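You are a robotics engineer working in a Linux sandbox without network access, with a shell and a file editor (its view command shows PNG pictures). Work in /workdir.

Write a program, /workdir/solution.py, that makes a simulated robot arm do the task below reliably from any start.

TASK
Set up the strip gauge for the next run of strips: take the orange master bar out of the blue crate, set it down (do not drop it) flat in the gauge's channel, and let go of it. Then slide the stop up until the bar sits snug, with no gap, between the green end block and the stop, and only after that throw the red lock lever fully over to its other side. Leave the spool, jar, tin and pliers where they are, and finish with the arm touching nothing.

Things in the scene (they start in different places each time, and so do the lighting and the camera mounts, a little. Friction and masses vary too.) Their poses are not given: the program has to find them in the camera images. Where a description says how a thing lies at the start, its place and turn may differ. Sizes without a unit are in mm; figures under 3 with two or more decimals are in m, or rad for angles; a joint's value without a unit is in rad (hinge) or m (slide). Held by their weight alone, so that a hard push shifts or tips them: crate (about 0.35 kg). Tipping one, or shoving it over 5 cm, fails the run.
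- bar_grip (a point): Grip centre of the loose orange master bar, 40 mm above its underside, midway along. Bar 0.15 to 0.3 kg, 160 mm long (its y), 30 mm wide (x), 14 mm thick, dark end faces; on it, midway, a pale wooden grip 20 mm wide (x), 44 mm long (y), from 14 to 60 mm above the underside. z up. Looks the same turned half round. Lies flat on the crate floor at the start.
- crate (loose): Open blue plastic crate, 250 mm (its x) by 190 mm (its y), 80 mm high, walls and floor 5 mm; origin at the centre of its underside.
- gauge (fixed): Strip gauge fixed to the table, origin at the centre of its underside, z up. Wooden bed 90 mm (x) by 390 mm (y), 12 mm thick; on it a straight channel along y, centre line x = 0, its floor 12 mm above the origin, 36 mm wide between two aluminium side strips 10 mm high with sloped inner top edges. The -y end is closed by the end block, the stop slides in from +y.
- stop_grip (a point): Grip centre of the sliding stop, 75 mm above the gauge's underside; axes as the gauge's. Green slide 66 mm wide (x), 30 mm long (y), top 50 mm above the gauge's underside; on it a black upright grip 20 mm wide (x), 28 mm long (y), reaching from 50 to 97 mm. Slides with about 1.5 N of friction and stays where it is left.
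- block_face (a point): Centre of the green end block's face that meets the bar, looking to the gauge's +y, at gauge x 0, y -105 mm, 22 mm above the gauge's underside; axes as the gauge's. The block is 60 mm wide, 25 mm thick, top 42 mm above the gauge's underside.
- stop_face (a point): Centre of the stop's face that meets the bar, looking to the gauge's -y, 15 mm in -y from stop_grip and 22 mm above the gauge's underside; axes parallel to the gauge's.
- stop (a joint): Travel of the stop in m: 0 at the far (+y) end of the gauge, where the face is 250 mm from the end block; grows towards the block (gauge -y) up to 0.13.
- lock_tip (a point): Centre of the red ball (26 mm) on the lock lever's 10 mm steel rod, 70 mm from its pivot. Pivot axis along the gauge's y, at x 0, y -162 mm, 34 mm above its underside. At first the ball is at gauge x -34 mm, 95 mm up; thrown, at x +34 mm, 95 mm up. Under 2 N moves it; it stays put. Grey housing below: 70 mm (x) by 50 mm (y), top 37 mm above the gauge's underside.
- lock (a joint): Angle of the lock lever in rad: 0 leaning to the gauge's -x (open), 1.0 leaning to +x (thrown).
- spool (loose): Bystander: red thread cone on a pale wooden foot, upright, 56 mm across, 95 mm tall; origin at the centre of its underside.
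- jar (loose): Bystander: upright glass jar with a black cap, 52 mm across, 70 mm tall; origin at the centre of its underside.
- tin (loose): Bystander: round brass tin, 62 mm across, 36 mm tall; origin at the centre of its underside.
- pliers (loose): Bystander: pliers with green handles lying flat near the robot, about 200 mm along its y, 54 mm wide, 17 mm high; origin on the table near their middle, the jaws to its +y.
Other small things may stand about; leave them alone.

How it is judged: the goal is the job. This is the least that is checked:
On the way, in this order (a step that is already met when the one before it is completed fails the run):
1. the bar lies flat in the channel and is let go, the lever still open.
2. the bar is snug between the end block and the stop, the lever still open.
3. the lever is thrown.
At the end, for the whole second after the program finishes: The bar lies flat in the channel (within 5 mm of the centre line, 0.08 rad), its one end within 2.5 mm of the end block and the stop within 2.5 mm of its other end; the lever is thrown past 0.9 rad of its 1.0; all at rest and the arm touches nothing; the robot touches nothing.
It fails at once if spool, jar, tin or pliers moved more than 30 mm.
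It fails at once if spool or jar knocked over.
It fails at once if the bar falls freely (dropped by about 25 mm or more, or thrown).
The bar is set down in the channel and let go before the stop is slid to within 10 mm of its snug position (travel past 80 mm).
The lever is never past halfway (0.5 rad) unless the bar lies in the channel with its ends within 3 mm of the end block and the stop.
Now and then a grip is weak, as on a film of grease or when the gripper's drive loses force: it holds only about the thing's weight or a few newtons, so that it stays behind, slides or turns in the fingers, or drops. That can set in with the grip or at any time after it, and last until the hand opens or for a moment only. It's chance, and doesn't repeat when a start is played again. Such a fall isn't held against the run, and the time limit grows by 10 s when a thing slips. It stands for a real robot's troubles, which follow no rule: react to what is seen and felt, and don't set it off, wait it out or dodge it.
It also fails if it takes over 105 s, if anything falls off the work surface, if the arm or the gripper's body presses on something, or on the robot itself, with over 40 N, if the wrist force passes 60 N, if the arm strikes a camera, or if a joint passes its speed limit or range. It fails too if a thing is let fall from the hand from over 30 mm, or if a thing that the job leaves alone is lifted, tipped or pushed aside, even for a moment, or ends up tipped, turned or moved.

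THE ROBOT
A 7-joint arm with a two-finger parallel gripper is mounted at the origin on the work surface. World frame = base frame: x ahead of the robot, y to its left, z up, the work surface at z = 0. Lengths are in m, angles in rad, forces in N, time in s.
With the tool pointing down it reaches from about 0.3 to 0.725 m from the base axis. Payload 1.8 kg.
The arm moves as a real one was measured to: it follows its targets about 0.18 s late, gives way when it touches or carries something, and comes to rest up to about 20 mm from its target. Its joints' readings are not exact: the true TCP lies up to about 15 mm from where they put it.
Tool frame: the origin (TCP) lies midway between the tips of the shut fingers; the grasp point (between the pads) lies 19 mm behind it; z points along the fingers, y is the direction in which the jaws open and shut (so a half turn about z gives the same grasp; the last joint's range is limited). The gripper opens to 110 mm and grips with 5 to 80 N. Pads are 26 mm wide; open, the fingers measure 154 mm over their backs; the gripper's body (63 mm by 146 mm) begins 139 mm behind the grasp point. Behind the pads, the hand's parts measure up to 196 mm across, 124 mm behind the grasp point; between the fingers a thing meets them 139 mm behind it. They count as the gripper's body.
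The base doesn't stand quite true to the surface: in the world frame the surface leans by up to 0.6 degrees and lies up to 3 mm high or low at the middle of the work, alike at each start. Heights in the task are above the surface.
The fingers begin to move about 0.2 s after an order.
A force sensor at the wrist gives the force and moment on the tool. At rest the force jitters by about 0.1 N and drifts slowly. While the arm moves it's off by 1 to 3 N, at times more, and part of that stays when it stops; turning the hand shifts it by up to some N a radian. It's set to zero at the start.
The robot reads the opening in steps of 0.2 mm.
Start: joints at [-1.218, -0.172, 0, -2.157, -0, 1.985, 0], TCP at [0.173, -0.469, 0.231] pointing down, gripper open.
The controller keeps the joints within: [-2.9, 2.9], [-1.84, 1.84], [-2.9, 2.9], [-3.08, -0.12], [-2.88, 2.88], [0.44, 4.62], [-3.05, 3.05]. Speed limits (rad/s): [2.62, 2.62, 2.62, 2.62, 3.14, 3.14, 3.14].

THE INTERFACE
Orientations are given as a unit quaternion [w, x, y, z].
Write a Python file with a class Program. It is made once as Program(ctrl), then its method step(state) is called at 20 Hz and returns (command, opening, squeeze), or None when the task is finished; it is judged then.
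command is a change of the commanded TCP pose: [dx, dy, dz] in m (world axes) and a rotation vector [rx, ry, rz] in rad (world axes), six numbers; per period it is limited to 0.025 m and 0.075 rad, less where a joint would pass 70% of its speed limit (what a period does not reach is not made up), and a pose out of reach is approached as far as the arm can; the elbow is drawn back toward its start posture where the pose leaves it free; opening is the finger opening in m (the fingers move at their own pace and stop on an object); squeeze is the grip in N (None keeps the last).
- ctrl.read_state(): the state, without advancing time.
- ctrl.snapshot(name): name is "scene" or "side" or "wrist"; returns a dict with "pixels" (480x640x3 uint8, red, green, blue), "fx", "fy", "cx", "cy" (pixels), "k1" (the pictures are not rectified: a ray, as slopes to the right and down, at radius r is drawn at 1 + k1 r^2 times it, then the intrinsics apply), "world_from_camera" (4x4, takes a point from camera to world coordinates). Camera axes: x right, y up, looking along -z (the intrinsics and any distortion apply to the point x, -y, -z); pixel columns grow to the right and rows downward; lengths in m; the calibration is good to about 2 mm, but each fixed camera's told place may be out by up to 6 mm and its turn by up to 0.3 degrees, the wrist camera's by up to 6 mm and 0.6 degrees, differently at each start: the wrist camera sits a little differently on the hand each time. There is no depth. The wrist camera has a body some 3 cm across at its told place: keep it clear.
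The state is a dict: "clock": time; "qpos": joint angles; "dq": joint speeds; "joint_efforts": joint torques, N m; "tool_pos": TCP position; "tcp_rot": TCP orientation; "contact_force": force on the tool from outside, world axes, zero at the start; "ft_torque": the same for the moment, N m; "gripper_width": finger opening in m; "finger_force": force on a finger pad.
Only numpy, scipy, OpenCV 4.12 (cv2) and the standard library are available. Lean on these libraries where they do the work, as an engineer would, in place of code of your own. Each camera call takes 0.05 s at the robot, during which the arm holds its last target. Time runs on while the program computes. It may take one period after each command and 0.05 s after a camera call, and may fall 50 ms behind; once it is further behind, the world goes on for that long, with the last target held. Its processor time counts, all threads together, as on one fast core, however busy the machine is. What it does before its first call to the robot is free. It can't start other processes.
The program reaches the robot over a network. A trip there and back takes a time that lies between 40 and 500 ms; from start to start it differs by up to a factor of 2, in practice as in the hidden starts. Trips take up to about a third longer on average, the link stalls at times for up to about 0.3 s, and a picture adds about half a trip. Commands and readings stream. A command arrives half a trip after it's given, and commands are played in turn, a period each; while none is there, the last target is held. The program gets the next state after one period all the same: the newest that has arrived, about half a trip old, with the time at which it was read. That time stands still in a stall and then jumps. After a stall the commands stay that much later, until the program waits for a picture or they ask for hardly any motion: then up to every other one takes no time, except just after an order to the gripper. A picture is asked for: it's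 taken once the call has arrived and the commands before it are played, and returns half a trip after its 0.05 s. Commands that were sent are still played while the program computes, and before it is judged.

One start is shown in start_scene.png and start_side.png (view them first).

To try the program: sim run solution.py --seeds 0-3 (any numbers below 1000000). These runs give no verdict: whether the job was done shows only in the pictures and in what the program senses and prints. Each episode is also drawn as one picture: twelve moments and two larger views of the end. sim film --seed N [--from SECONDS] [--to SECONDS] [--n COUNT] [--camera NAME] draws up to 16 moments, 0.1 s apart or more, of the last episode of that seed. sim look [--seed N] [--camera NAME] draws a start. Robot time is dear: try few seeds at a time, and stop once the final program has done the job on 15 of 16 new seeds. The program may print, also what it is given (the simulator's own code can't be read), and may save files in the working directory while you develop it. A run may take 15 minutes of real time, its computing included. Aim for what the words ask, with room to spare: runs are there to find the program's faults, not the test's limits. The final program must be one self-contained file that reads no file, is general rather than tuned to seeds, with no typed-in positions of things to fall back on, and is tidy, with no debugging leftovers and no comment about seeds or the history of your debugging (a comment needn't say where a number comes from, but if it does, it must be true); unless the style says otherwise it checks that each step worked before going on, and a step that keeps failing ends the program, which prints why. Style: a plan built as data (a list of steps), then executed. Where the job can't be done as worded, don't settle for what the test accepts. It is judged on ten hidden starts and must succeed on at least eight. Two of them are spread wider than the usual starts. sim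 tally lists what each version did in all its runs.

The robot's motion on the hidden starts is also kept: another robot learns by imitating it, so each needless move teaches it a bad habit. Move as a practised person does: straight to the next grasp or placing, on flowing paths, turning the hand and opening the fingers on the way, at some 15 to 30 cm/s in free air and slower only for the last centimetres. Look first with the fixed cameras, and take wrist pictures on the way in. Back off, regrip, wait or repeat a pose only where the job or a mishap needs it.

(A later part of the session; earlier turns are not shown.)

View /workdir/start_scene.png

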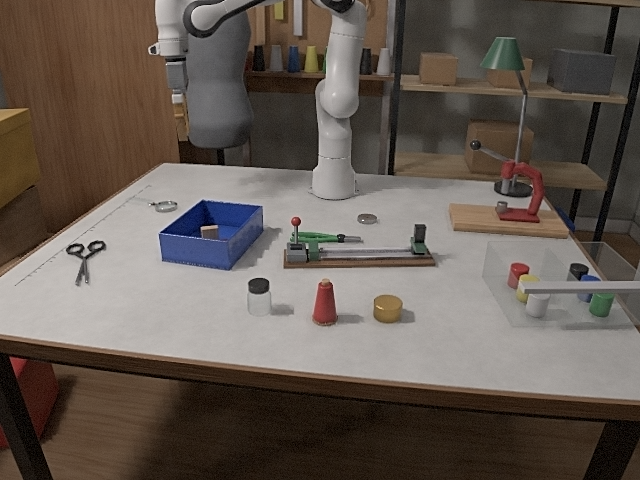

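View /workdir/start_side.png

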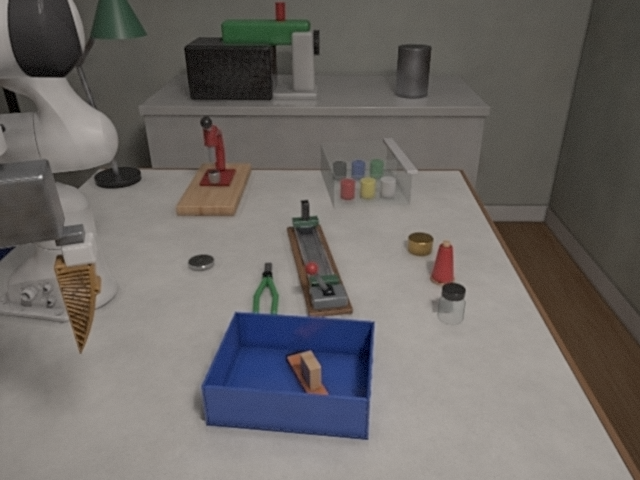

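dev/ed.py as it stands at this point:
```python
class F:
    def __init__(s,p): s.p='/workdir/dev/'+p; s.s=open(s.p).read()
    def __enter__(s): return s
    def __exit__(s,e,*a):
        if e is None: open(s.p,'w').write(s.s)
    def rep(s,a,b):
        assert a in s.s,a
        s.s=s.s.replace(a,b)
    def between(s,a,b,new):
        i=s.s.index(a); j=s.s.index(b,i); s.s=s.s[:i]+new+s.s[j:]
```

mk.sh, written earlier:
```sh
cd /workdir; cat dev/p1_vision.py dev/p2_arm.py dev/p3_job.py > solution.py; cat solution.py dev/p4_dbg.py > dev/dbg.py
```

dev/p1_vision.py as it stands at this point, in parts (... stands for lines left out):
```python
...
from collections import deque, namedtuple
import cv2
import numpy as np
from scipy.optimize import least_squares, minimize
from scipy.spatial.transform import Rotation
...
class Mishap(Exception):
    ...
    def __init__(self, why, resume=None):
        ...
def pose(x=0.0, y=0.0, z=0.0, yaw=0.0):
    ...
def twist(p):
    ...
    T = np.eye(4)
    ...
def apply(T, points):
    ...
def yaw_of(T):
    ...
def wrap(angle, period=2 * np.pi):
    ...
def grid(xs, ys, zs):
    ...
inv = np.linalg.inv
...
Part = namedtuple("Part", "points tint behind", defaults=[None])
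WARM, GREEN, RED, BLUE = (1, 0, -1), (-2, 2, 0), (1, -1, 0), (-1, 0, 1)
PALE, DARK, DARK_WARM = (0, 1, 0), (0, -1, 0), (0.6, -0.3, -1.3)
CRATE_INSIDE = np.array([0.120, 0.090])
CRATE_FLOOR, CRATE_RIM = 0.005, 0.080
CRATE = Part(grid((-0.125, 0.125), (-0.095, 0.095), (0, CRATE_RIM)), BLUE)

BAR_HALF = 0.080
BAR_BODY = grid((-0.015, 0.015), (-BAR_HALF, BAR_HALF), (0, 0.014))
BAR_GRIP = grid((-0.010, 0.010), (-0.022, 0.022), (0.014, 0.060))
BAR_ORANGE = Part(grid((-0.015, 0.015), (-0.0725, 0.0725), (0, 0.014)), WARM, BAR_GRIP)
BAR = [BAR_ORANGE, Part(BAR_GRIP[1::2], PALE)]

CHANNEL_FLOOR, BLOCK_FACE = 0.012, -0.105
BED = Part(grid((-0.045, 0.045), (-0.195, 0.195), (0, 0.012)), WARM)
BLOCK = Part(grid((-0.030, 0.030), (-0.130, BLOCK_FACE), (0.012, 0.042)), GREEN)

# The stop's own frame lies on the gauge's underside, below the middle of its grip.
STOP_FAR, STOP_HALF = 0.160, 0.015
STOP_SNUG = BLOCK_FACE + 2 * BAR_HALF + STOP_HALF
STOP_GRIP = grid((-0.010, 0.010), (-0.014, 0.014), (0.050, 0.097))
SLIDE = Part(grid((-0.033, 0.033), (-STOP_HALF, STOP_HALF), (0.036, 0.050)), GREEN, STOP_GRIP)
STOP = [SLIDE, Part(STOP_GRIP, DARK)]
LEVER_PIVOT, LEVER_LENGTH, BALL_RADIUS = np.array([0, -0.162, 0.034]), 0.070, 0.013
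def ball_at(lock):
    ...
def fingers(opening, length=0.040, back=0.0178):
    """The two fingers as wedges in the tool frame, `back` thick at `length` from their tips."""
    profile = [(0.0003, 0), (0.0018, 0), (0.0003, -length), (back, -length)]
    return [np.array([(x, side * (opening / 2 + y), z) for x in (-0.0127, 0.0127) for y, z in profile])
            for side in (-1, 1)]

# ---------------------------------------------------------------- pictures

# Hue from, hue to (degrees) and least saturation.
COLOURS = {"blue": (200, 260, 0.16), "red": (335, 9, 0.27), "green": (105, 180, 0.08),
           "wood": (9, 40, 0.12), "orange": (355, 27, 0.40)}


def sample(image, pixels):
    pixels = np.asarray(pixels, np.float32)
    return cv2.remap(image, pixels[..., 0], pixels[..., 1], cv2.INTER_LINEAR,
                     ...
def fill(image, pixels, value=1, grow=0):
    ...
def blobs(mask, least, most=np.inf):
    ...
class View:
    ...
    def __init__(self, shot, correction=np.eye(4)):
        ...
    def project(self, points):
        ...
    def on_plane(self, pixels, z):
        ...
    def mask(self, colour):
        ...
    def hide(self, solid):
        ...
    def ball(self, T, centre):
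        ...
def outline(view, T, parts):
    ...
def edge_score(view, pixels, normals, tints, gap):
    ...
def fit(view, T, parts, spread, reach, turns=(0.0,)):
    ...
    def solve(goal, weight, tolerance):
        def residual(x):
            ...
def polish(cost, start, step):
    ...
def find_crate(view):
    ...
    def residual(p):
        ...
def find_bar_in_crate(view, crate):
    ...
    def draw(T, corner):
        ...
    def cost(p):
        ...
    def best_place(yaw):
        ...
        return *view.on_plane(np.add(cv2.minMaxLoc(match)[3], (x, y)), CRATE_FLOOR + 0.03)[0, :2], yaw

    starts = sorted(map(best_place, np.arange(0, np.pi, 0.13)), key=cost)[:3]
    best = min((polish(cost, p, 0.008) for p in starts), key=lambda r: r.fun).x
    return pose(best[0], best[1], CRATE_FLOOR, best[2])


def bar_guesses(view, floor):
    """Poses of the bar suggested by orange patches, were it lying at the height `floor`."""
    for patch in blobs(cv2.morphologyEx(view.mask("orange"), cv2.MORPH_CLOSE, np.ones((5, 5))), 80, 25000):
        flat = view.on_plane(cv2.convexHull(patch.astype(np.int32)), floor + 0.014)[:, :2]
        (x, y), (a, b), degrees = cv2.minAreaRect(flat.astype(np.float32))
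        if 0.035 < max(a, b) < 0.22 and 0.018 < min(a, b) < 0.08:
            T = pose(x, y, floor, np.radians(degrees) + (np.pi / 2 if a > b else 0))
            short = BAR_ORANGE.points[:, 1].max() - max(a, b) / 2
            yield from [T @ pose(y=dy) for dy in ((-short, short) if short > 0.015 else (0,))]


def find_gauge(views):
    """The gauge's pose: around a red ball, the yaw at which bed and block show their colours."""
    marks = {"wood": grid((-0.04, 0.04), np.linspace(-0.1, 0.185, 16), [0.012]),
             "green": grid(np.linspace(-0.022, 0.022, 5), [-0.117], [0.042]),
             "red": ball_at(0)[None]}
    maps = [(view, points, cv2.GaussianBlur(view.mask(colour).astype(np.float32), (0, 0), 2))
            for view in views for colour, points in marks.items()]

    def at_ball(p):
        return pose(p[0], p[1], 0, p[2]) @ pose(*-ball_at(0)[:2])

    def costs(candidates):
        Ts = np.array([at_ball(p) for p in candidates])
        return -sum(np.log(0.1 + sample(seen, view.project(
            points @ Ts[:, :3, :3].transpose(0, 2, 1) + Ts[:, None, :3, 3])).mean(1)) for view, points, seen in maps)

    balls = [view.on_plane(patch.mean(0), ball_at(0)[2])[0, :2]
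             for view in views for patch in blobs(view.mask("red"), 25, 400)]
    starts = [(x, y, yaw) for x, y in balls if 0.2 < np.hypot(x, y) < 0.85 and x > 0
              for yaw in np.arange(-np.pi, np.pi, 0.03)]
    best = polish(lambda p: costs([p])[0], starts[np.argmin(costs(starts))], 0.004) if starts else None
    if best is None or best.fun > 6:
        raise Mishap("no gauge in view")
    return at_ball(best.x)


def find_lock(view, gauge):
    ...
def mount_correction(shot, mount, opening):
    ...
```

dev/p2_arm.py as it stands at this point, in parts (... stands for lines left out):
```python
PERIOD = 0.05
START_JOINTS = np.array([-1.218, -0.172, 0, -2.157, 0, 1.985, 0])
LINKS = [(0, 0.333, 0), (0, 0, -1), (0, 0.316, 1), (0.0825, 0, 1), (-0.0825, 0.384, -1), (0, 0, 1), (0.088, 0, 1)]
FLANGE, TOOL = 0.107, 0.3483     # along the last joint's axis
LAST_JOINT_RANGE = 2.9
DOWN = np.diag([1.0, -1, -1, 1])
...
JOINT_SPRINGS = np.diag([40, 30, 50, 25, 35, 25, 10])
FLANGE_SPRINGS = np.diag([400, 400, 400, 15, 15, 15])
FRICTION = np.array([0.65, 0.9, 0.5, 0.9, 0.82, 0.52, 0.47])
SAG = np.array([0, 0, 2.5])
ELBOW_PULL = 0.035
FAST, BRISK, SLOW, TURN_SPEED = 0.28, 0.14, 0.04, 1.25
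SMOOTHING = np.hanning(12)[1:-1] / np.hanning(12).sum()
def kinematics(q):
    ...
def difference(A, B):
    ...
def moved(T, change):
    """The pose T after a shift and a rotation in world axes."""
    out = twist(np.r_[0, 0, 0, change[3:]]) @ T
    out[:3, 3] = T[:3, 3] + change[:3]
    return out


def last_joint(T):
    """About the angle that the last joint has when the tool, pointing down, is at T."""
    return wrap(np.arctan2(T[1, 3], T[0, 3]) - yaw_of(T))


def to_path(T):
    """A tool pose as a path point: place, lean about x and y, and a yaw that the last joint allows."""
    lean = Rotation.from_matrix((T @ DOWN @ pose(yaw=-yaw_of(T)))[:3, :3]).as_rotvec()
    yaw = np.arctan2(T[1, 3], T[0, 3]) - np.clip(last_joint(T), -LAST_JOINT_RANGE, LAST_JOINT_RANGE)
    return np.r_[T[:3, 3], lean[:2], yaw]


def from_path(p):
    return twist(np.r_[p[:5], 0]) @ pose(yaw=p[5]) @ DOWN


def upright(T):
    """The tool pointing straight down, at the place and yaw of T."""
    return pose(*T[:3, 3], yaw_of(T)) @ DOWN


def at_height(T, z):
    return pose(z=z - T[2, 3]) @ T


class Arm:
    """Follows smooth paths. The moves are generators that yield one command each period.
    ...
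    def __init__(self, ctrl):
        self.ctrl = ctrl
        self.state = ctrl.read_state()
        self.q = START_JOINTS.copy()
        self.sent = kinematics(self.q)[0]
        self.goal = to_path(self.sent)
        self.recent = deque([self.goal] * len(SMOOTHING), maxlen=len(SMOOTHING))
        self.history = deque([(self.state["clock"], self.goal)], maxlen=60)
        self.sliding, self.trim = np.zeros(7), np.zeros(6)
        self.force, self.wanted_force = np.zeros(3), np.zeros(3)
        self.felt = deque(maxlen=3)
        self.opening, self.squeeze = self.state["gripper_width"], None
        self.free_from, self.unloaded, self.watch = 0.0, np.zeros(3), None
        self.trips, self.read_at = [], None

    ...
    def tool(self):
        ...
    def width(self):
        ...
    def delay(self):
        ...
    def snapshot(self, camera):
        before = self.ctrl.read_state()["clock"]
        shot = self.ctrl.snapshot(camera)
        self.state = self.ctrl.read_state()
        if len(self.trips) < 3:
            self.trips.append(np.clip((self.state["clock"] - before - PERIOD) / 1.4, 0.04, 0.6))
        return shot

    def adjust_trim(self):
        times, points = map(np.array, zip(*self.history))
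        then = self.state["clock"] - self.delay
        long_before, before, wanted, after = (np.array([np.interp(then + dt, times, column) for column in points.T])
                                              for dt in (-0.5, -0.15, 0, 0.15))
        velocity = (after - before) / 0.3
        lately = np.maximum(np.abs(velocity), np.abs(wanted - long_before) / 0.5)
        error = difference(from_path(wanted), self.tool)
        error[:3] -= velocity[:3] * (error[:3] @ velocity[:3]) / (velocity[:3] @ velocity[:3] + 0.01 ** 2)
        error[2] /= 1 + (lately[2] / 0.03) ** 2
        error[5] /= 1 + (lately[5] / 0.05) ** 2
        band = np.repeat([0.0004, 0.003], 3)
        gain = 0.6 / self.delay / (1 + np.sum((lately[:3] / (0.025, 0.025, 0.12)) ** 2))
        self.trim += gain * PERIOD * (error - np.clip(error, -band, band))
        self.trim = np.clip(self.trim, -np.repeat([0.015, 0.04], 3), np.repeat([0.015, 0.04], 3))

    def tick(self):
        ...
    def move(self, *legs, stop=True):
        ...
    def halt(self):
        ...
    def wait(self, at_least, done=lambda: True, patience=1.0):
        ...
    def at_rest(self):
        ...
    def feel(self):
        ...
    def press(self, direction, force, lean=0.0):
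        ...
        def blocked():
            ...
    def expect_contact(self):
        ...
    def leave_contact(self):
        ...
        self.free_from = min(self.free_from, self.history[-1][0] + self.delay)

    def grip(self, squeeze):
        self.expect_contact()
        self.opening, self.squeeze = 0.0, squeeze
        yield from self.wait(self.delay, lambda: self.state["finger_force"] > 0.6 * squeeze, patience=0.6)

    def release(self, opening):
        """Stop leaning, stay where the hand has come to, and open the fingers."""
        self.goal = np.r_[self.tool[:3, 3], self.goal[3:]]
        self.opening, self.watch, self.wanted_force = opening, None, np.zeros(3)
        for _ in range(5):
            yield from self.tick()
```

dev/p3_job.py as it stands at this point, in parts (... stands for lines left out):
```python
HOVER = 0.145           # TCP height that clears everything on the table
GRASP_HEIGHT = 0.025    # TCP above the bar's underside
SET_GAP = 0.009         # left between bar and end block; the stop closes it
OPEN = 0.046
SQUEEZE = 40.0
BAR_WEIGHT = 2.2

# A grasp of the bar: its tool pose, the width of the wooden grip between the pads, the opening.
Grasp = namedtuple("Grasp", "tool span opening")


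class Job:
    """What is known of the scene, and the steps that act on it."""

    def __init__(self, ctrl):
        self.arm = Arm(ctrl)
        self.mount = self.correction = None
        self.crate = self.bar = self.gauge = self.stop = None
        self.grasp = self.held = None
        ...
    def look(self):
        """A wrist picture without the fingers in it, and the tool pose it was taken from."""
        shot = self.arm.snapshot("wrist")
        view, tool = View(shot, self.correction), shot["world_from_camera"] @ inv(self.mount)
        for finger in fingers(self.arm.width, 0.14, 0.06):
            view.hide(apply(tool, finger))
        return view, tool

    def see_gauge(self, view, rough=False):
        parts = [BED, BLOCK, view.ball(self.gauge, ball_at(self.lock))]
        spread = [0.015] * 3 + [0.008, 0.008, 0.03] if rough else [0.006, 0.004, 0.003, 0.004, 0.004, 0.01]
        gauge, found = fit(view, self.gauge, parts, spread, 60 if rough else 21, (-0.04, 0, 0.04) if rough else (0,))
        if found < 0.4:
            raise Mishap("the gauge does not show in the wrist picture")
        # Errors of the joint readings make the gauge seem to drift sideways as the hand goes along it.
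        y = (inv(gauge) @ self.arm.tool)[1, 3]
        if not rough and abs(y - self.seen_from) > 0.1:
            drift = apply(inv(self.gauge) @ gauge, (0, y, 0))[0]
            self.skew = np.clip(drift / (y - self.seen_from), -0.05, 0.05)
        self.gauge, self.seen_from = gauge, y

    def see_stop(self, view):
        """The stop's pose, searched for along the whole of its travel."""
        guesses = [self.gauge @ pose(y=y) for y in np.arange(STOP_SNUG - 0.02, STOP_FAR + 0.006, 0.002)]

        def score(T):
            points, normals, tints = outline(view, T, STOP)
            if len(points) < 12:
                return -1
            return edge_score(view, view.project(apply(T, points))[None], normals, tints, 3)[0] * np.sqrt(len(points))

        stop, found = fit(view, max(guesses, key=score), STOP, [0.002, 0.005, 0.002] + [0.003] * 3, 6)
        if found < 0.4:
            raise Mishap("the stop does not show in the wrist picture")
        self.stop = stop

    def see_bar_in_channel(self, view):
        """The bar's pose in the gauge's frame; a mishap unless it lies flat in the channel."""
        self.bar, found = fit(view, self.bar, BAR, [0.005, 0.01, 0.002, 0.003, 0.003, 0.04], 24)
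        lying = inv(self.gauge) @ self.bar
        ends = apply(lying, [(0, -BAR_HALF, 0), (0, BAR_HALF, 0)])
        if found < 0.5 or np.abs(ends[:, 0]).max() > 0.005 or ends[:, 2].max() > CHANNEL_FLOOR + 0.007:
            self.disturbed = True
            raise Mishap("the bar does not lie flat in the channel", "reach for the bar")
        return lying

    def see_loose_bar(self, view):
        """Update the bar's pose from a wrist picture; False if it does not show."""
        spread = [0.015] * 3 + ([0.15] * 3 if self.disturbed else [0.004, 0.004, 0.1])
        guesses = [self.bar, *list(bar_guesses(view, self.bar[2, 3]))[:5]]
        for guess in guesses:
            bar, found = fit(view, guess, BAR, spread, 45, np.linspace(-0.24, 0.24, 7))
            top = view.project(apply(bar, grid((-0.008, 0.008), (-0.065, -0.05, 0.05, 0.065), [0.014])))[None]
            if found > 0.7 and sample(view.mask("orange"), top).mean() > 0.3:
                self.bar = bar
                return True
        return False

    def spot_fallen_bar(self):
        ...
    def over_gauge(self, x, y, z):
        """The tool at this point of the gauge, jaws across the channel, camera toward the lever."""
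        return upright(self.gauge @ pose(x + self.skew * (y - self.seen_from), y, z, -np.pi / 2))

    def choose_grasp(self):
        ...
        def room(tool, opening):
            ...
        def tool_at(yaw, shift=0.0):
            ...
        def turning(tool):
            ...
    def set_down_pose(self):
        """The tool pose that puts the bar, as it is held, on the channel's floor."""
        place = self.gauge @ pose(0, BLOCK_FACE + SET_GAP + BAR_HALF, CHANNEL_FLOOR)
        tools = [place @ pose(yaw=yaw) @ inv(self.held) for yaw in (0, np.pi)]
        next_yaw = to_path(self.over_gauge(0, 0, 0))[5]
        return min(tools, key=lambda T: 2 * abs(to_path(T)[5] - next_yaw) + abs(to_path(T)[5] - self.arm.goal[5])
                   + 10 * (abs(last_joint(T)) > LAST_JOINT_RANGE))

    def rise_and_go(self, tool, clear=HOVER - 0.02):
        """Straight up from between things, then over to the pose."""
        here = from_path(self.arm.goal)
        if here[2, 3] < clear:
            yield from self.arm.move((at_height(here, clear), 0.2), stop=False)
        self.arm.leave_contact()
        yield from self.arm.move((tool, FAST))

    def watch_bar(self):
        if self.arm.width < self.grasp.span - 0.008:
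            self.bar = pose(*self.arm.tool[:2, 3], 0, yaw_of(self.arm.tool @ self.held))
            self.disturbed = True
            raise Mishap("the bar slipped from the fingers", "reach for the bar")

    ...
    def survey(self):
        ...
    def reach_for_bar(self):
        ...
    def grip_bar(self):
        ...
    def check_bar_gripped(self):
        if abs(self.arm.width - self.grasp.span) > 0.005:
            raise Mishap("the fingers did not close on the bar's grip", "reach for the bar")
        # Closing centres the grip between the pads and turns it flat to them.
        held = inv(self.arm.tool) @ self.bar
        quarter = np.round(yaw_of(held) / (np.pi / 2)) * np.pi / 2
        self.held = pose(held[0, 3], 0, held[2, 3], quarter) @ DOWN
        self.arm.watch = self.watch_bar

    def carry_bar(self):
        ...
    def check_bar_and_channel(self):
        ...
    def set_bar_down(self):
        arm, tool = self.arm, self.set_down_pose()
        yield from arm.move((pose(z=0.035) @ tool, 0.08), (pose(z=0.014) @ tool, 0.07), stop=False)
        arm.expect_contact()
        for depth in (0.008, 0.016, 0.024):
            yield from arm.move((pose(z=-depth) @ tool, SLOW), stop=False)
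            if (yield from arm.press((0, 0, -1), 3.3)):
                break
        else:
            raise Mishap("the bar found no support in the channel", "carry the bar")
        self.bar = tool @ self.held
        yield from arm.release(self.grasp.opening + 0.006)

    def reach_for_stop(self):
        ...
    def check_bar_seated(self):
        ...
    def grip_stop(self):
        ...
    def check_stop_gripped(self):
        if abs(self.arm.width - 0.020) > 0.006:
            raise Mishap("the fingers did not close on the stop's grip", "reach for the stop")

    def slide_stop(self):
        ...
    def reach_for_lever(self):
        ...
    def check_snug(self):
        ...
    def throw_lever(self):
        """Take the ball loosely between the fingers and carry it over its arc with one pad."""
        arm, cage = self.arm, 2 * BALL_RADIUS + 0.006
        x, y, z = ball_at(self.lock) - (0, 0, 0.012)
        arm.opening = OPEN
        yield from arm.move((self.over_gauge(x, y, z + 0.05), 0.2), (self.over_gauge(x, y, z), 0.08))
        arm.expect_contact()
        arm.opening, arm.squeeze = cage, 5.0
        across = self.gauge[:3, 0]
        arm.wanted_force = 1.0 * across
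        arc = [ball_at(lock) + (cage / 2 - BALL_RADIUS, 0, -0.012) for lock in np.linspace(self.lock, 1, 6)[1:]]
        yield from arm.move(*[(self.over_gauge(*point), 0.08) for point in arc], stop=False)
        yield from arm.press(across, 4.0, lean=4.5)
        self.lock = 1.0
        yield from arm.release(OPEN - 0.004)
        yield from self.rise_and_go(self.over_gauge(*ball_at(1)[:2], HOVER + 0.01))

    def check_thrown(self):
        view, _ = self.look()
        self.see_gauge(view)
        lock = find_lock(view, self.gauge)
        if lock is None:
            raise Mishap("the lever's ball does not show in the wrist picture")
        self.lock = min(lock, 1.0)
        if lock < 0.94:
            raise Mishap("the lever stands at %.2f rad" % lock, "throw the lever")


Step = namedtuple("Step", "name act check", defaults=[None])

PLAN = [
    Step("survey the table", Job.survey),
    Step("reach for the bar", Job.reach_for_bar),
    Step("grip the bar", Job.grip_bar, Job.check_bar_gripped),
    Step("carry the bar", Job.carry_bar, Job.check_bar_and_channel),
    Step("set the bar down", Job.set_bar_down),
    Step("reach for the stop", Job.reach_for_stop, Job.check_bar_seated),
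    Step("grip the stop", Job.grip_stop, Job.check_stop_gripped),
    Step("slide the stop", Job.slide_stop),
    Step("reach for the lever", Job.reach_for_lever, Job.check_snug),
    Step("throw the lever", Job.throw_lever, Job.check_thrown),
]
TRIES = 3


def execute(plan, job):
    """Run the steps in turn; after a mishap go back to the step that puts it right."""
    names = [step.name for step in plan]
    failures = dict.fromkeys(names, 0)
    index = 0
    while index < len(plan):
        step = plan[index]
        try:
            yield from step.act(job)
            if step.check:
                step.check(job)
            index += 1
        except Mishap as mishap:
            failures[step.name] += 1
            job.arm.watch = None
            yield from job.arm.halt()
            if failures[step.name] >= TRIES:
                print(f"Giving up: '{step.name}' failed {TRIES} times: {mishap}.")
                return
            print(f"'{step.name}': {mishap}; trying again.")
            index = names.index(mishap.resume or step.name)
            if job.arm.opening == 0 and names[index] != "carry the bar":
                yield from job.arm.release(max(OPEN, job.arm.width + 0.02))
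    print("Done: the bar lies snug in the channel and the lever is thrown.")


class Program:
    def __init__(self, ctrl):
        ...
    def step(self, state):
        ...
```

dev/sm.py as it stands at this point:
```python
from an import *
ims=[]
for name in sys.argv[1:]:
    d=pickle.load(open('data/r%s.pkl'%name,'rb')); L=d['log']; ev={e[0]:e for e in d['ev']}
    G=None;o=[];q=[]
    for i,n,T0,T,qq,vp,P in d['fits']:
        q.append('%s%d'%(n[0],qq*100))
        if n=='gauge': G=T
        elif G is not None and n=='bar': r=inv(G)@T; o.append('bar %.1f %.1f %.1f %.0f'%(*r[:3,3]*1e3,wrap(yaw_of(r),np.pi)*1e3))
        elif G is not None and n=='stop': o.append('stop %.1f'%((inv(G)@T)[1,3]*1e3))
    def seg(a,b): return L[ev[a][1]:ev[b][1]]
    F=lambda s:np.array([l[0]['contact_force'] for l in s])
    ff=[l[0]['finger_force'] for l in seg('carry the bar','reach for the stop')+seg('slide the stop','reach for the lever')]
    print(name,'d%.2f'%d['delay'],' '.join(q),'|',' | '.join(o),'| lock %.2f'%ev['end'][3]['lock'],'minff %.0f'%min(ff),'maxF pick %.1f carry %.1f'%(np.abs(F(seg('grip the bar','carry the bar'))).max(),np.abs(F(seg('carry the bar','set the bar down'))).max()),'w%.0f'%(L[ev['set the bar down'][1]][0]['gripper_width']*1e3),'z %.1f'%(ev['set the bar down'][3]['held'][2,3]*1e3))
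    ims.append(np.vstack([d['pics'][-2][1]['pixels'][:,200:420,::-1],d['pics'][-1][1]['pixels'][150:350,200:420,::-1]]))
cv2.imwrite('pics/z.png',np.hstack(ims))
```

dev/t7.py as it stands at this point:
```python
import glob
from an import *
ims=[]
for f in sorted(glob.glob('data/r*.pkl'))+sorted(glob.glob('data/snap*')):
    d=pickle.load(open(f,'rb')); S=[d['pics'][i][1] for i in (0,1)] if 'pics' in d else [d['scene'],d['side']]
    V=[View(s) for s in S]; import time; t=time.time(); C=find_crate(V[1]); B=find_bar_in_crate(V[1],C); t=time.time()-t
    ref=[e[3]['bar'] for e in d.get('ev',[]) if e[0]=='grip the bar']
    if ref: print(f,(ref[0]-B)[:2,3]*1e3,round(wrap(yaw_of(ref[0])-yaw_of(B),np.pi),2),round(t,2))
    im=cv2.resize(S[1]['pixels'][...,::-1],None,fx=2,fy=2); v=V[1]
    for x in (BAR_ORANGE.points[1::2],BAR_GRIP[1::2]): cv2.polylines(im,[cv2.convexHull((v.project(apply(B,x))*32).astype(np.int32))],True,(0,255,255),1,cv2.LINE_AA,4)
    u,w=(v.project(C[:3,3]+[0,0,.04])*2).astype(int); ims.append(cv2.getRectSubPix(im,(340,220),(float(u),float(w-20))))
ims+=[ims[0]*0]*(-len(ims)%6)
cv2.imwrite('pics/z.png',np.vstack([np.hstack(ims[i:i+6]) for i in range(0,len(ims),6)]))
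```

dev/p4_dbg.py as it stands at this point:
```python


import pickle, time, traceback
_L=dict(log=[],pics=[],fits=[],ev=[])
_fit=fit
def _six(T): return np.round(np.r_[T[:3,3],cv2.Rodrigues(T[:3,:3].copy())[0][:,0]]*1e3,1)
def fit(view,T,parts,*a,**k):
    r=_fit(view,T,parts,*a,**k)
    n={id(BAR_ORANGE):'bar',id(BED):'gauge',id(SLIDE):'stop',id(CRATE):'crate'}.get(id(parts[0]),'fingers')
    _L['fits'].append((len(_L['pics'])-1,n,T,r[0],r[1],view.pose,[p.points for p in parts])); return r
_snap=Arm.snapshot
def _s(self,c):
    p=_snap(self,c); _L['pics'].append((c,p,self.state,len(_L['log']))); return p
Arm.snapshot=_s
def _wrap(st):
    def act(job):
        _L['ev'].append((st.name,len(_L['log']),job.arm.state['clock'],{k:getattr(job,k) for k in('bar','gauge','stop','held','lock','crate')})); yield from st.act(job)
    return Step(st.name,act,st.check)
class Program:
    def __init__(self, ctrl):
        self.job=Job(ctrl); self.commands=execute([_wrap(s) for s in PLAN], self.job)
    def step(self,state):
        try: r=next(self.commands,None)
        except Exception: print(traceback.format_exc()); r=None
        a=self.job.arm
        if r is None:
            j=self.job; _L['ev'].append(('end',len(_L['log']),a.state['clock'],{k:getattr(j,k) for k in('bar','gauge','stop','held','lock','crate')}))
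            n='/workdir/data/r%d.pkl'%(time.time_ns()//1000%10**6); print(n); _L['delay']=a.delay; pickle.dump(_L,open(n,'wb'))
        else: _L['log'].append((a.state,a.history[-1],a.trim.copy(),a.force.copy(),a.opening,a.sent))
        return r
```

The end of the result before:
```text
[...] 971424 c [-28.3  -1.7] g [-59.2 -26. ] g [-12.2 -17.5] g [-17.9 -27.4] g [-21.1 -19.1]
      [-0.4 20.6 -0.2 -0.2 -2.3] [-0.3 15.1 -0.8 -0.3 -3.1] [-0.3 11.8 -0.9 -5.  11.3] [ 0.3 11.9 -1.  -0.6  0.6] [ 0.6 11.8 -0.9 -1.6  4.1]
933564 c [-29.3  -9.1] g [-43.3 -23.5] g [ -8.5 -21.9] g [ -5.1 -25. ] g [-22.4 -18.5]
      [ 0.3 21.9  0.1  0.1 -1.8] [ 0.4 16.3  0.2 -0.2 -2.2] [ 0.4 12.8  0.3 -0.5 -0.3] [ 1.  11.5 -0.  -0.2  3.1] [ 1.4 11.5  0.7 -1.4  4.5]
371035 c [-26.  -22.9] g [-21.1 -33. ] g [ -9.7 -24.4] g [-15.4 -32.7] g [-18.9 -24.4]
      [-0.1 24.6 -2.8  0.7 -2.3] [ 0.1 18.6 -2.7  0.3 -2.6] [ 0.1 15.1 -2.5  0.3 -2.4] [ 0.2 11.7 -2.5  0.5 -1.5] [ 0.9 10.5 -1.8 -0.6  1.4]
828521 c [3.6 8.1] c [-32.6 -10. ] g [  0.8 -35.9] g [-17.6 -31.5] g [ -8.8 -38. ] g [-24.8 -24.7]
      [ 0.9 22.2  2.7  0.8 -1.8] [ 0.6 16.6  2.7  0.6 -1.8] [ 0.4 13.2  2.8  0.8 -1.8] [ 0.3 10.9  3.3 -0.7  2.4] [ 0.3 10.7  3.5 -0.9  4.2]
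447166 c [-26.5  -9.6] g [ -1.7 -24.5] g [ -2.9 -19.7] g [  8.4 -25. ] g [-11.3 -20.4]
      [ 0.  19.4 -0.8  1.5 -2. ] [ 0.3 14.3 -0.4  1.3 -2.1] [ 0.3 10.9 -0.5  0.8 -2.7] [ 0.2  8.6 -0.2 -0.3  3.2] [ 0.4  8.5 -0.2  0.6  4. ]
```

```bash
cd /workdir/dev; python3 - <<'E'
from ed import F
with F('p1_vision.py') as f:
    f.rep("BAR = [BAR_ORANGE, Part(BAR_GRIP[1::2], PALE)]\n","BAR = [BAR_ORANGE, Part(BAR_GRIP[1::2], PALE)]\nBAR_ON_SIDE = [BAR_ORANGE, Part(BAR_GRIP, WARM, BAR_BODY)]\nTOPPLED = twist((-0.007, 0, 0.015, 0, np.pi / 2, 0))    # on its side, the grip toward +x\n")
    f.rep('"orange": (355, 27, 0.40)','"orange": (355, 26, 0.30)')
    f.rep("def wrap(",'''def lean_of(axis):
    """The rotation vector that tips the vertical to this axis."""
    sine = np.cross((0, 0, 1), axis)
    return sine / np.sinc(np.arccos(np.clip(axis[2], -1, 1)) / np.pi)


def wrap(''')
    f.between("def bar_guesses(","def find_gauge(",'''def bar_guesses(view, floor):
    """Poses of the bar, standing and toppled, suggested by the brightest orange patches."""
    warmth = view.rgb[..., 0] - view.rgb[..., 2]
    orange = view.mask("orange")
    if not orange.any():
        return
    bright = np.uint8(orange & (warmth > 0.55 * np.percentile(warmth[orange > 0], 98)))
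    for patch in list(blobs(cv2.morphologyEx(bright, cv2.MORPH_CLOSE, np.ones((5, 5))), 300))[:3]:
        flat = view.on_plane(cv2.convexHull(patch.astype(np.int32)), floor + 0.02)[:, :2]
        (x, y), (a, b), degrees = cv2.minAreaRect(flat.astype(np.float32))
        T = pose(x, y, floor, np.radians(degrees) + (np.pi / 2 if a > b else 0))
        missing = BAR_HALF - max(a, b) / 2
        for dy in (-missing, missing) if missing > 0.02 else (0,):
            yield from (T @ pose(y=dy) @ lie for lie in (np.eye(4), TOPPLED, pose(yaw=np.pi) @ TOPPLED))


def find_moved_bar(before, now):
    """Where a fixed camera shows a patch of orange that it did not show before, or None."""
    warmer = (now.rgb - before.rgb) @ np.float32(WARM) > 0.15
    places = (now.on_plane(patch.mean(0), 0.02)[0] for patch in blobs(np.uint8(now.mask("orange") & warmer), 40))
    return next((place for place in places if 0.25 < np.hypot(*place[:2]) < 0.8), None)


''')
with F('p2_arm.py') as f:
    f.between("def last_joint(","def from_path(",'''def last_joint(T):
    """About the angle that the last joint has with the tool at T."""
    return wrap(np.arctan2(T[1, 3], T[0, 3]) - yaw_of(moved(T, np.r_[0, 0, 0, -lean_of(-T[:3, 2])])))


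def to_path(T):
    """A tool pose as a path point: place, lean about x and y, and a yaw that the last joint allows."""
    yaw = np.arctan2(T[1, 3], T[0, 3]) - np.clip(last_joint(T), -LAST_JOINT_RANGE, LAST_JOINT_RANGE)
    return np.r_[T[:3, 3], lean_of(-T[:3, 2])[:2], yaw]


''')
    f.between("def upright(","def at_height(","")
    f.between("    def adjust_trim(","        velocity =",'''    def meant(self, dt):
        """The path point that the newest reading should show, dt seconds from now."""
        times, points = map(np.array, zip(*self.history))
        return np.array([np.interp(self.state["clock"] - self.delay + dt, times, column) for column in points.T])

    def adjust_trim(self):
        long_before, before, wanted, after = map(self.meant, (-0.5, -0.15, 0, 0.15))
''')
    f.rep("        self.history = deque([(self.state[\"clock\"], self.goal)], maxlen=60)","        self.history = deque([(self.state[\"clock\"], self.goal)], maxlen=40)")
E
cat > p3_job.py <<'E'


# ---------------------------------------------------------------- the job

HOVER = 0.145           # TCP height that clears everything on the table
GRASP_HEIGHT = 0.025    # TCP above the bar's underside
SET_GAP = 0.009         # left between bar and end block; the stop closes it
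OPEN = 0.046
SQUEEZE = 40.0
BAR_WEIGHT = 2.2

# A grasp of the bar: its tool pose, the wooden grip's size between the pads, the opening to
# come in with, and the tool pose to look from first.
Grasp = namedtuple("Grasp", "tool span opening lookout")


def is_toppled(bar):
    return bar[2, 2] < 0.6


class Job:
    """What is known of the scene, and the steps that act on it."""

    def __init__(self, ctrl):
        self.arm = Arm(ctrl)
        self.mount = self.correction = None
        self.first_views = {}
        self.crate = self.bar = self.gauge = self.stop = None
        self.lock = 0.0
        self.grasp = self.held = None
        self.disturbed = self.pushed_home = False
        # The hand is turned a little from what the joints read, so a wrist picture shows the
        # world turned by this rotation vector about the place the picture was taken from.
        self.askew, self.seen_from = np.zeros(3), np.zeros(3)

    # ---- seeing

    def look(self):
        """A wrist picture without the fingers in it, and the tool pose it was taken from."""
        shot = self.arm.snapshot("wrist")
        view, tool = View(shot, self.correction), shot["world_from_camera"] @ inv(self.mount)
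        for finger in fingers(self.arm.width, 0.14, 0.06):
            view.hide(apply(tool, finger))
        self.seen_from = tool[:3, 3]
        return view, tool

    def see_crate(self, view):
        crate, found = fit(view, self.crate, [CRATE], [0.015] * 3 + [0.025, 0.025, 0.05], 48)
        if found > 0.6:
            self.crate, self.askew[:2] = crate, lean_of(crate[:3, 2])[:2]

    def see_gauge(self, view, rough=False):
        parts = [BED, BLOCK, view.ball(self.gauge, ball_at(self.lock))]
        if rough:
            gauge, found = fit(view, self.gauge, parts, [0.015] * 3 + [0.012, 0.035, 0.03], 60, (-0.04, 0, 0.04))
        else:
            gauge, found = fit(view, self.gauge, parts, [0.006, 0.004, 0.003, 0.008, 0.008, 0.01], 21)
        if found < 0.4:
            raise Mishap("the gauge does not show in the wrist picture")
        self.gauge, self.askew[:2] = gauge, lean_of(gauge[:3, 2])[:2]

    def see_gauge_again(self):
        """Take a picture further along the gauge; its seeming drift sideways tells the hand's yaw error."""
        before = apply(inv(self.gauge), self.seen_from)
        view, _ = self.look()
        expected = apply(inv(self.gauge), self.seen_from + (self.seen_from - self.aim(pose(*self.seen_from))[:3, 3]))
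        self.see_gauge(view)
        now = apply(inv(self.gauge), self.seen_from)
        if abs(now[1] - before[1]) > 0.1:
            self.askew[2] = np.clip(self.askew[2] + (expected[0] - now[0]) / (before[1] - now[1]), -0.06, 0.06)
        return view

    def see_stop(self, view):
        """Update the stop's pose, searching the whole of its travel."""
        def score(T):
            points, normals, tints = outline(view, T, STOP)
            if len(points) < 12:
                return -1
            return edge_score(view, view.project(apply(T, points))[None], normals, tints, 3)[0] * np.sqrt(len(points))

        guess = max((self.gauge @ pose(y=y) for y in np.arange(STOP_SNUG - 0.02, STOP_FAR + 0.008, 0.002)), key=score)
        stop, found = fit(view, guess, STOP, [0.002, 0.005, 0.002] + [0.003] * 3, 6)
        if found < 0.3:
            raise Mishap("the stop does not show in the wrist picture")
        self.stop = stop

    def see_bar_in_channel(self, view):
        """How far along the gauge the bar's middle is; a mishap unless it lies flat in the channel."""
        guess = self.gauge @ pose(0, (inv(self.gauge) @ self.bar)[1, 3], CHANNEL_FLOOR)
        self.bar, found = fit(view, guess, BAR, [0.005, 0.01, 0.002, 0.003, 0.003, 0.04], 24)
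        ends = apply(inv(self.gauge) @ self.bar, [(0, -BAR_HALF, 0), (0, BAR_HALF, 0)])
        if found < 0.45 or np.abs(ends[:, 0]).max() > 0.0055 or ends[:, 2].max() > CHANNEL_FLOOR + 0.007:
            self.disturbed = True
            raise Mishap("the bar does not lie flat in the channel", "reach for the bar")
        return ends[:, 1].mean()

    def see_loose_bar(self, view):
        """Update the bar's pose from a wrist picture; False if it does not show."""
        spread = [0.015] * 3 + ([0.1, 0.05, 0.1] if self.disturbed else [0.004, 0.004, 0.1])
        best, orange = 0.55, np.float32(view.mask("orange"))
        for guess in [self.bar, *bar_guesses(view, min(self.bar[2, 3], CRATE_FLOOR))]:
            if not self.disturbed:
                guess = moved(pose(*guess[:3, 3], yaw_of(guess)), np.r_[0, 0, 0, self.askew[:2], 0])
            bar, found = fit(view, guess, BAR_ON_SIDE if is_toppled(guess) else BAR, spread, 45,
                             (0,) if is_toppled(guess) else np.linspace(-0.24, 0.24, 7))
            inside = view.project(apply(bar, grid([0], (-0.06, -0.045, 0.045, 0.06), [0.007])))
            if found > best and sample(orange, inside[None]).mean() > 0.2:
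                best, self.bar = found, bar
                if found > 0.75 and not self.disturbed:
                    break
        return best > 0.55

    def spot_bar(self):
        """Get the place of a bar that has fallen out of the wrist camera's sight."""
        self.disturbed = True
        for camera, before in self.first_views.items():
            place = find_moved_bar(before, View(self.arm.snapshot(camera)))
            if place is not None and np.linalg.norm((place - self.seen_from)[:2]) > 0.04:
                self.bar = pose(*place[:2], 0, self.arm.goal[5] + np.pi / 2)
                return
        raise Mishap("the bar is not to be seen in a pose that can be gripped")

    def watch_bar(self):
        if self.arm.width < self.grasp.span - 0.008:
            x, y, *_, yaw = self.arm.meant(-0.4)
            self.bar, self.disturbed = pose(x, y, 0, yaw - yaw_of(self.held)), True
            raise Mishap("the bar slipped from the fingers", "reach for the bar")

    # ---- choosing poses

    def aim(self, T):
        """The pose to command so that the tool gets to T as the last wrist picture shows it."""
        offset = T[:3, 3] - self.seen_from
        return pose(*-np.cross(self.askew, offset)) @ T

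    def over_gauge(self, x, y, z):
        """The tool at this point of the gauge, jaws across the channel, camera toward the lever."""
        return self.aim(self.gauge @ pose(x, y, z, -np.pi / 2) @ DOWN)

    def room(self, tool, opening):
        """How far the fingers stay from the crate's walls where they pass its rim."""
        in_crate, half = inv(self.crate), opening / 2 + 0.022
        corners = apply(in_crate @ tool, grid((-0.013, 0.013), (-half, half), (0, -0.06)))
        beyond = (np.abs(corners[:, :2]) - CRATE_INSIDE).max(1)
        inside = np.all(np.abs(apply(in_crate, self.bar[:3, 3])[:2]) < CRATE_INSIDE)
        return -beyond.max() if inside else beyond.min() - 0.005

    def turning(self, tool, then):
        """What it costs in turning of the hand to get to the tool pose and on to the yaw `then`."""
        yaw = to_path(tool)[5]
        eagerness = 1.1 if self.grasp is None else 3.0
        return eagerness * abs(yaw - self.arm.goal[5]) + abs(then - yaw) + 15 * max(abs(last_joint(tool)) - 2.6, 0)

    def choose_grasp(self):
        """Across the wooden grip; along it if the bar is toppled or a wall leaves no room for a finger."""
        def above(tool):
            return pose(*tool[:2, 3], max(HOVER + 0.03 * self.disturbed, tool[2, 3] + 0.09), to_path(tool)[5]) @ DOWN

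        if is_toppled(self.bar):
            flat = pose(*apply(self.bar, (0, 0, 0.040)), np.arctan2(self.bar[1, 2], self.bar[0, 2]))
            tools = [flat @ twist((0, 0, -0.005, 0, lean, 0)) @ DOWN for lean in (0.35, 0.25, 0.15, 0)]
            tool = next((T for T in tools if self.room(T, 0.066) > 0.008 and np.hypot(*apply(T, (0, 0, -TOOL))[:2]) < 0.74),
                        tools[-1])
            return Grasp(tool, 0.044, 0.066, above(tool))

        middle, gauge_yaw = self.bar @ pose(z=GRASP_HEIGHT), to_path(self.over_gauge(0, 0, 0))[5]
        tool = min((middle @ pose(yaw=yaw) @ DOWN for yaw in (np.pi / 2, -np.pi / 2)),
                   key=lambda T: self.turning(T, gauge_yaw))
        needed = 0.008 if self.grasp is None else 0.002 if self.grasp.span == 0.020 else 0.02
        if self.room(tool, 0.040) > needed:
            return Grasp(tool, 0.020, 0.040, above(tool))

        tool = min((middle @ pose(yaw=yaw) @ DOWN for yaw in (0, np.pi)),
                   key=lambda T: self.turning(T, gauge_yaw + np.pi / 2))
        away = max((0.003, -0.003), key=lambda x: self.room(tool @ pose(x=x), 0.066))
        # The camera sits toward the tool's +x: keep it on the bar's side of the wall.
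        return Grasp(tool @ pose(x=away), 0.044, 0.066, above(tool @ pose(x=-0.05 if away < 0 else 0)))

    def set_down_pose(self):
        """The tool pose that puts the bar, as it is held, on the channel's floor."""
        place = self.gauge @ pose(0, BLOCK_FACE + SET_GAP + BAR_HALF, CHANNEL_FLOOR)
        gauge_yaw = to_path(self.over_gauge(0, 0, 0))[5]
        return min((place @ pose(yaw=yaw) @ inv(self.held) for yaw in (0, np.pi)),
                   key=lambda T: 3 * abs(to_path(T)[5] - gauge_yaw) + self.turning(T, gauge_yaw))

    # ---- moves that several steps share

    def rise_and_go(self, tool, clear=HOVER - 0.02):
        """Straight up from between things, then over to the pose."""
        here = from_path(self.arm.goal)
        if here[2, 3] < clear:
            yield from self.arm.move((at_height(here, clear), 0.2), stop=False)
        self.arm.leave_contact()
        yield from self.arm.move((tool, FAST))

    def lift_bar(self):
        """Up to travelling height, drawing away from the crate's walls."""
        here = from_path(self.arm.goal)
        inward = self.crate[:2, 3] - here[:2, 3]
        inward *= 0.12 * (np.linalg.norm(inward) < 0.15)
        self.arm.wanted_force = np.array([0, 0, BAR_WEIGHT])
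        yield from self.arm.move((at_height(pose(*inward) @ here, HOVER), 0.2), stop=False)
        self.arm.leave_contact()

    def lower_bar(self, tool):
        """Down to the tool pose, and on until the bar is felt to be supported; then let go."""
        arm = self.arm
        yield from arm.move((pose(z=0.035) @ tool, 0.08), (pose(z=0.014) @ tool, 0.07), stop=False)
        arm.expect_contact()
        for depth in (0.008, 0.016, 0.024):
            yield from arm.move((pose(z=-depth) @ tool, SLOW), stop=False)
            if (yield from arm.press((0, 0, -1), 3.0)):
                self.bar = tool @ self.held
                yield from arm.release(self.grasp.opening + 0.006)
                return
        raise Mishap("the bar found no support", "carry the bar")

    # ---- the steps

    def survey(self):
        side, scene, wrist = (self.arm.snapshot(camera) for camera in ("side", "scene", "wrist"))
        self.mount = inv(self.arm.tool) @ wrist["world_from_camera"]
        self.correction = mount_correction(wrist, self.mount, self.arm.width)
        self.first_views = {"side": View(side), "scene": View(scene)}
        self.crate = find_crate(self.first_views["side"])
        self.bar = find_bar_in_crate(self.first_views["side"], self.crate)
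        self.gauge = find_gauge(list(self.first_views.values()))
        yield from ()

    def reach_for_bar(self):
        for _ in range(4):
            self.grasp = self.choose_grasp()
            self.arm.opening = self.grasp.opening
            yield from self.rise_and_go(self.grasp.lookout)
            view, tool = self.look()
            self.see_crate(view)
            if not self.see_loose_bar(view):
                yield from self.arm.move((pose(z=0.04) @ self.grasp.lookout, FAST))
                self.spot_bar()
                continue
            grasp = self.choose_grasp()
            change = to_path(grasp.lookout) - to_path(tool)
            if grasp.span == self.grasp.span and np.linalg.norm(change[:2]) < 0.06 and abs(change[5]) < 0.4:
                self.grasp = grasp
                return
        raise Mishap("the bar could not be placed in a wrist picture")

    def grip_bar(self):
        tool = self.aim(self.grasp.tool)
        yield from self.arm.move((tool @ pose(z=-0.09), BRISK), (tool @ pose(z=-0.02), BRISK), (tool, 0.07))
        yield from self.arm.grip(SQUEEZE)

    def check_bar_gripped(self):
        if abs(self.arm.width - self.grasp.span) > 0.006:
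            self.disturbed = True
            raise Mishap("the fingers did not close on the bar's grip", "reach for the bar")
        self.held = inv(self.grasp.tool) @ self.bar
        self.arm.watch = self.watch_bar
        if is_toppled(self.bar):
            raise Mishap("the bar lies on its side", "stand the bar up")

    def stand_bar_up(self):
        """Roll a toppled bar past its balance and set it on the crate's floor, where it rocks upright."""
        yield from self.lift_bar()
        outward = min((0, np.pi), key=lambda yaw: abs(last_joint(self.crate @ pose(yaw=yaw) @ DOWN)))
        tool = self.crate @ pose(x=0.03 * np.cos(outward), yaw=outward) @ twist((0, 0, 0, 0, -0.87, 0)) @ DOWN
        lowest = apply(inv(self.crate) @ tool @ self.held, BAR_BODY)[:, 2].min()
        tool = pose(z=CRATE_FLOOR - lowest) @ tool
        level = from_path(to_path(tool) * (1, 1, 1, 0, 0, 1))
        yield from self.arm.move((at_height(level, HOVER + 0.02), FAST), (at_height(tool, HOVER - 0.02), BRISK), stop=False)
        yield from self.lower_bar(tool)
        self.bar = pose(*self.bar[:2, 3], CRATE_FLOOR, yaw_of(level))

    def carry_bar(self):
        yield from self.lift_bar()
        there = self.set_down_pose()
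        halfway = from_path((self.arm.goal + to_path(there)) / 2)
        yield from self.arm.move((at_height(halfway, HOVER + 0.022), FAST), (at_height(there, HOVER + 0.012), FAST),
                                 (pose(z=0.058) @ there, 0.2))

    def check_bar_and_channel(self):
        view, tool = self.look()
        self.watch_bar()
        bar, found = fit(view, tool @ self.held, BAR, [0.003, 0.003, 0.003, 0.004, 0.004, 0.02], 12)
        if found < 0.6:
            slid, slid_found = fit(view, tool @ self.held, BAR, [0.01, 0.01, 0.02, 0.2, 0.2, 0.05], 36)
            if slid_found > found + 0.15:
                bar, found = slid, slid_found
        if found > 0.5:
            self.held = inv(tool) @ bar
        for solid in (BAR_BODY, BAR_GRIP):
            view.hide(apply(tool @ self.held, solid))
        self.see_gauge(view, rough=True)

    def set_bar_down(self):
        yield from self.lower_bar(self.aim(self.set_down_pose()))

    def reach_for_stop(self):
        y = STOP_FAR - 0.012 if self.stop is None else (inv(self.gauge) @ self.stop)[1, 3]
        yield from self.rise_and_go(self.over_gauge(0, y - 0.02, HOVER - 0.005), clear=0.115)

    def check_bar_seated(self):
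        view = self.see_gauge_again()
        self.see_bar_in_channel(view)
        self.see_stop(view)

    def grip_stop(self):
        y = (inv(self.gauge) @ self.stop)[1, 3]
        self.arm.opening = OPEN
        yield from self.arm.move(*((self.over_gauge(0, y, z), speed)
                                   for z, speed in ((0.118, BRISK), (0.078, BRISK), (0.063, 0.08))))
        yield from self.arm.grip(SQUEEZE)

    def check_stop_gripped(self):
        if abs(self.arm.width - 0.020) > 0.006:
            raise Mishap("the fingers did not close on the stop's grip", "reach for the stop")

    def slide_stop(self):
        arm, ahead = self.arm, -self.gauge[:3, 1]
        last_bit = min((inv(self.gauge) @ self.stop)[1, 3], STOP_SNUG + 0.015)
        arm.wanted_force = 1.5 * ahead
        yield from arm.move((self.over_gauge(0, last_bit, 0.063), 0.11), (self.over_gauge(0, STOP_SNUG, 0.063), SLOW),
                            stop=False)
        self.pushed_home = yield from arm.press(ahead, 5.5, lean=7.0)
        self.bar = self.gauge @ pose(0, BLOCK_FACE + BAR_HALF, CHANNEL_FLOOR)
        yield from arm.release(OPEN)

    def reach_for_lever(self):
        yield from self.rise_and_go(self.over_gauge(0, -0.05, HOVER), clear=0.115)

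    def check_snug(self):
        view = self.see_gauge_again()
        middle = self.see_bar_in_channel(view)
        self.see_stop(view)
        gaps = middle - BAR_HALF - BLOCK_FACE, (inv(self.gauge) @ self.stop)[1, 3] - STOP_HALF - middle - BAR_HALF
        if max(gaps) > 0.003 or sum(gaps) > (0.0025 if self.pushed_home else 0.0012):
            raise Mishap(f"the bar is not snug, gaps {1e3 * gaps[0]:.1f} and {1e3 * gaps[1]:.1f} mm", "reach for the stop")

    def throw_lever(self):
        """Take the ball loosely between the fingers and carry it over its arc with one pad."""
        arm, across, play = self.arm, self.gauge[:3, 0], 0.003
        x, y, z = ball_at(self.lock) - (0, 0, 0.012)
        arm.opening = OPEN
        yield from arm.move((self.over_gauge(x, y, z + 0.05), 0.2), (self.over_gauge(x, y, z), 0.08), stop=False)
        arm.expect_contact()
        for _ in range(4):
            yield from arm.tick()
        arm.opening, arm.squeeze, arm.wanted_force = 2 * (BALL_RADIUS + play), 5.0, 1.0 * across
        arc = [ball_at(lock) + (play, 0, -0.012) for lock in np.linspace(self.lock, 1, 6)[1:]]
        yield from arm.move(*((self.over_gauge(*point), 0.08) for point in arc), stop=False)
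        yield from arm.press(across, 4.0, lean=4.5)
        self.lock = 1.0
        yield from arm.release(OPEN - 0.004)
        yield from self.rise_and_go(self.over_gauge(*ball_at(1)[:2], HOVER + 0.01))

    def check_thrown(self):
        view = self.see_gauge_again()
        lock = find_lock(view, self.gauge)
        if lock is None:
            raise Mishap("the lever's ball does not show in the wrist picture")
        self.lock = min(lock, 1.0)
        if lock < 0.94:
            raise Mishap(f"the lever stands at {lock:.2f} rad", "throw the lever")


# A step acts, then checks. `then` names the step to follow, if that is not the next one.
Step = namedtuple("Step", "name act check then", defaults=[None, None])

PLAN = [
    Step("survey the table", Job.survey),
    Step("reach for the bar", Job.reach_for_bar),
    Step("grip the bar", Job.grip_bar, Job.check_bar_gripped, then="carry the bar"),
    Step("stand the bar up", Job.stand_bar_up, then="reach for the bar"),
    Step("carry the bar", Job.carry_bar, Job.check_bar_and_channel),
    Step("set the bar down", Job.set_bar_down),
    Step("reach for the stop", Job.reach_for_stop, Job.check_bar_seated),
    Step("grip the stop", Job.grip_stop, Job.check_stop_gripped),
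    Step("slide the stop", Job.slide_stop),
    Step("reach for the lever", Job.reach_for_lever, Job.check_snug),
    Step("throw the lever", Job.throw_lever, Job.check_thrown),
]
WITH_BAR_IN_HAND = ("stand the bar up", "carry the bar")
TRIES = 3


def execute(plan, job):
    """Run the steps in turn; after a mishap go to the step that puts it right."""
    arm, names = job.arm, [step.name for step in plan]
    failures = dict.fromkeys(names, 0)
    index = 0
    while index < len(plan):
        step = plan[index]
        try:
            yield from step.act(job)
            if step.check:
                step.check(job)
            index = names.index(step.then) if step.then else index + 1
        except Mishap as mishap:
            failures[step.name] += 1
            index = names.index(mishap.resume or step.name)
            if names[index] not in WITH_BAR_IN_HAND and arm.opening == 0:
                yield from arm.release(max(OPEN, arm.width + 0.02), stay=False)
            if failures[step.name] >= TRIES:
                print(f"Giving up: '{step.name}' failed {TRIES} times: {mishap}.")
                return
            print(f"'{step.name}': {mishap}; next: '{names[index]}'.")
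    print("Done: the bar lies snug in the channel and the lever is thrown.")


class Program:
    def __init__(self, ctrl):
        self.commands = execute(PLAN, Job(ctrl))

    def step(self, state):
        return next(self.commands, None)
E
python3 - <<'E'
from ed import F
with F('p2_arm.py') as f:
    f.rep('''    def release(self, opening):
        """Stop leaning, stay where the hand has come to, and open the fingers."""
        self.goal = np.r_[self.tool[:3, 3], self.goal[3:]]
''','''    def release(self, opening, stay=True):
        """Stop leaning and open the fingers; with `stay`, hold where the contact has stopped the hand."""
        if stay:
            self.goal = np.r_[self.tool[:3, 3], self.goal[3:]]
''')
with F('p4_dbg.py') as f:
    f.rep("st.check)","st.check,st.then)"); f.rep("'lock','crate')","'lock','crate','grasp','askew')"); f.rep("getattr(job,k)","_cp(getattr(job,k))"); f.rep("getattr(j,k)","_cp(getattr(j,k))"); f.rep("_fit=fit\n","_fit=fit\n_cp=lambda x:x.copy() if hasattr(x,'copy') else tuple(x) if isinstance(x,tuple) else x\n")
with F('t7.py') as f: f.rep("for i in (0,1)]","for i in ((0,1) if d['pics'][0][0]=='scene' else (1,0))]")
with F('sm.py') as f: f.rep("'z %.1f'%","ev['grip the bar'][3]['askew']*1e3,ev['grip the stop'][3]['askew']*1e3,ev['end'][3]['askew']*1e3,'z %.1f'%")
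E
cd ..; sh dev/mk.sh; sim run dev/dbg.py --seeds 100,103,107,108 | grep -v drawn
```

```text
seed 100: ran (24.13 s, 0.41 s of it while the program computed)
  peaks (forces smoothed over 0.04 s; joint_speed as a share of its limit): {'wrist_N': 10.54, 'joint_speed': 0.3}
  printed:
    Done: the bar lies snug in the channel and the lever is thrown.
    /workdir/data/r421169.pkl
seed 103: ran (24.95 s, 0.51 s of it while the program computed)
  peaks (forces smoothed over 0.04 s; joint_speed as a share of its limit): {'wrist_N': 9.59, 'joint_speed': 0.3}
  printed:
    Done: the bar lies snug in the channel and the lever is thrown.
    /workdir/data/r612896.pkl
seed 107: ran (25.27 s, 0.51 s of it while the program computed)
  peaks (forces smoothed over 0.04 s; joint_speed as a share of its limit): {'wrist_N': 9.04, 'joint_speed': 0.43}
  printed:
    Done: the bar lies snug in the channel and the lever is thrown.
    /workdir/data/r171168.pkl
seed 108: ran (24.99 s, 0.47 s of it while the program computed)
  peaks (forces smoothed over 0.04 s; joint_speed as a share of its limit): {'wrist_N': 11.66, 'joint_speed': 0.42}
  printed:
    Done: the bar lies snug in the channel and the lever is thrown.
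    /workdir/data/r431790.pkl
4 run
```

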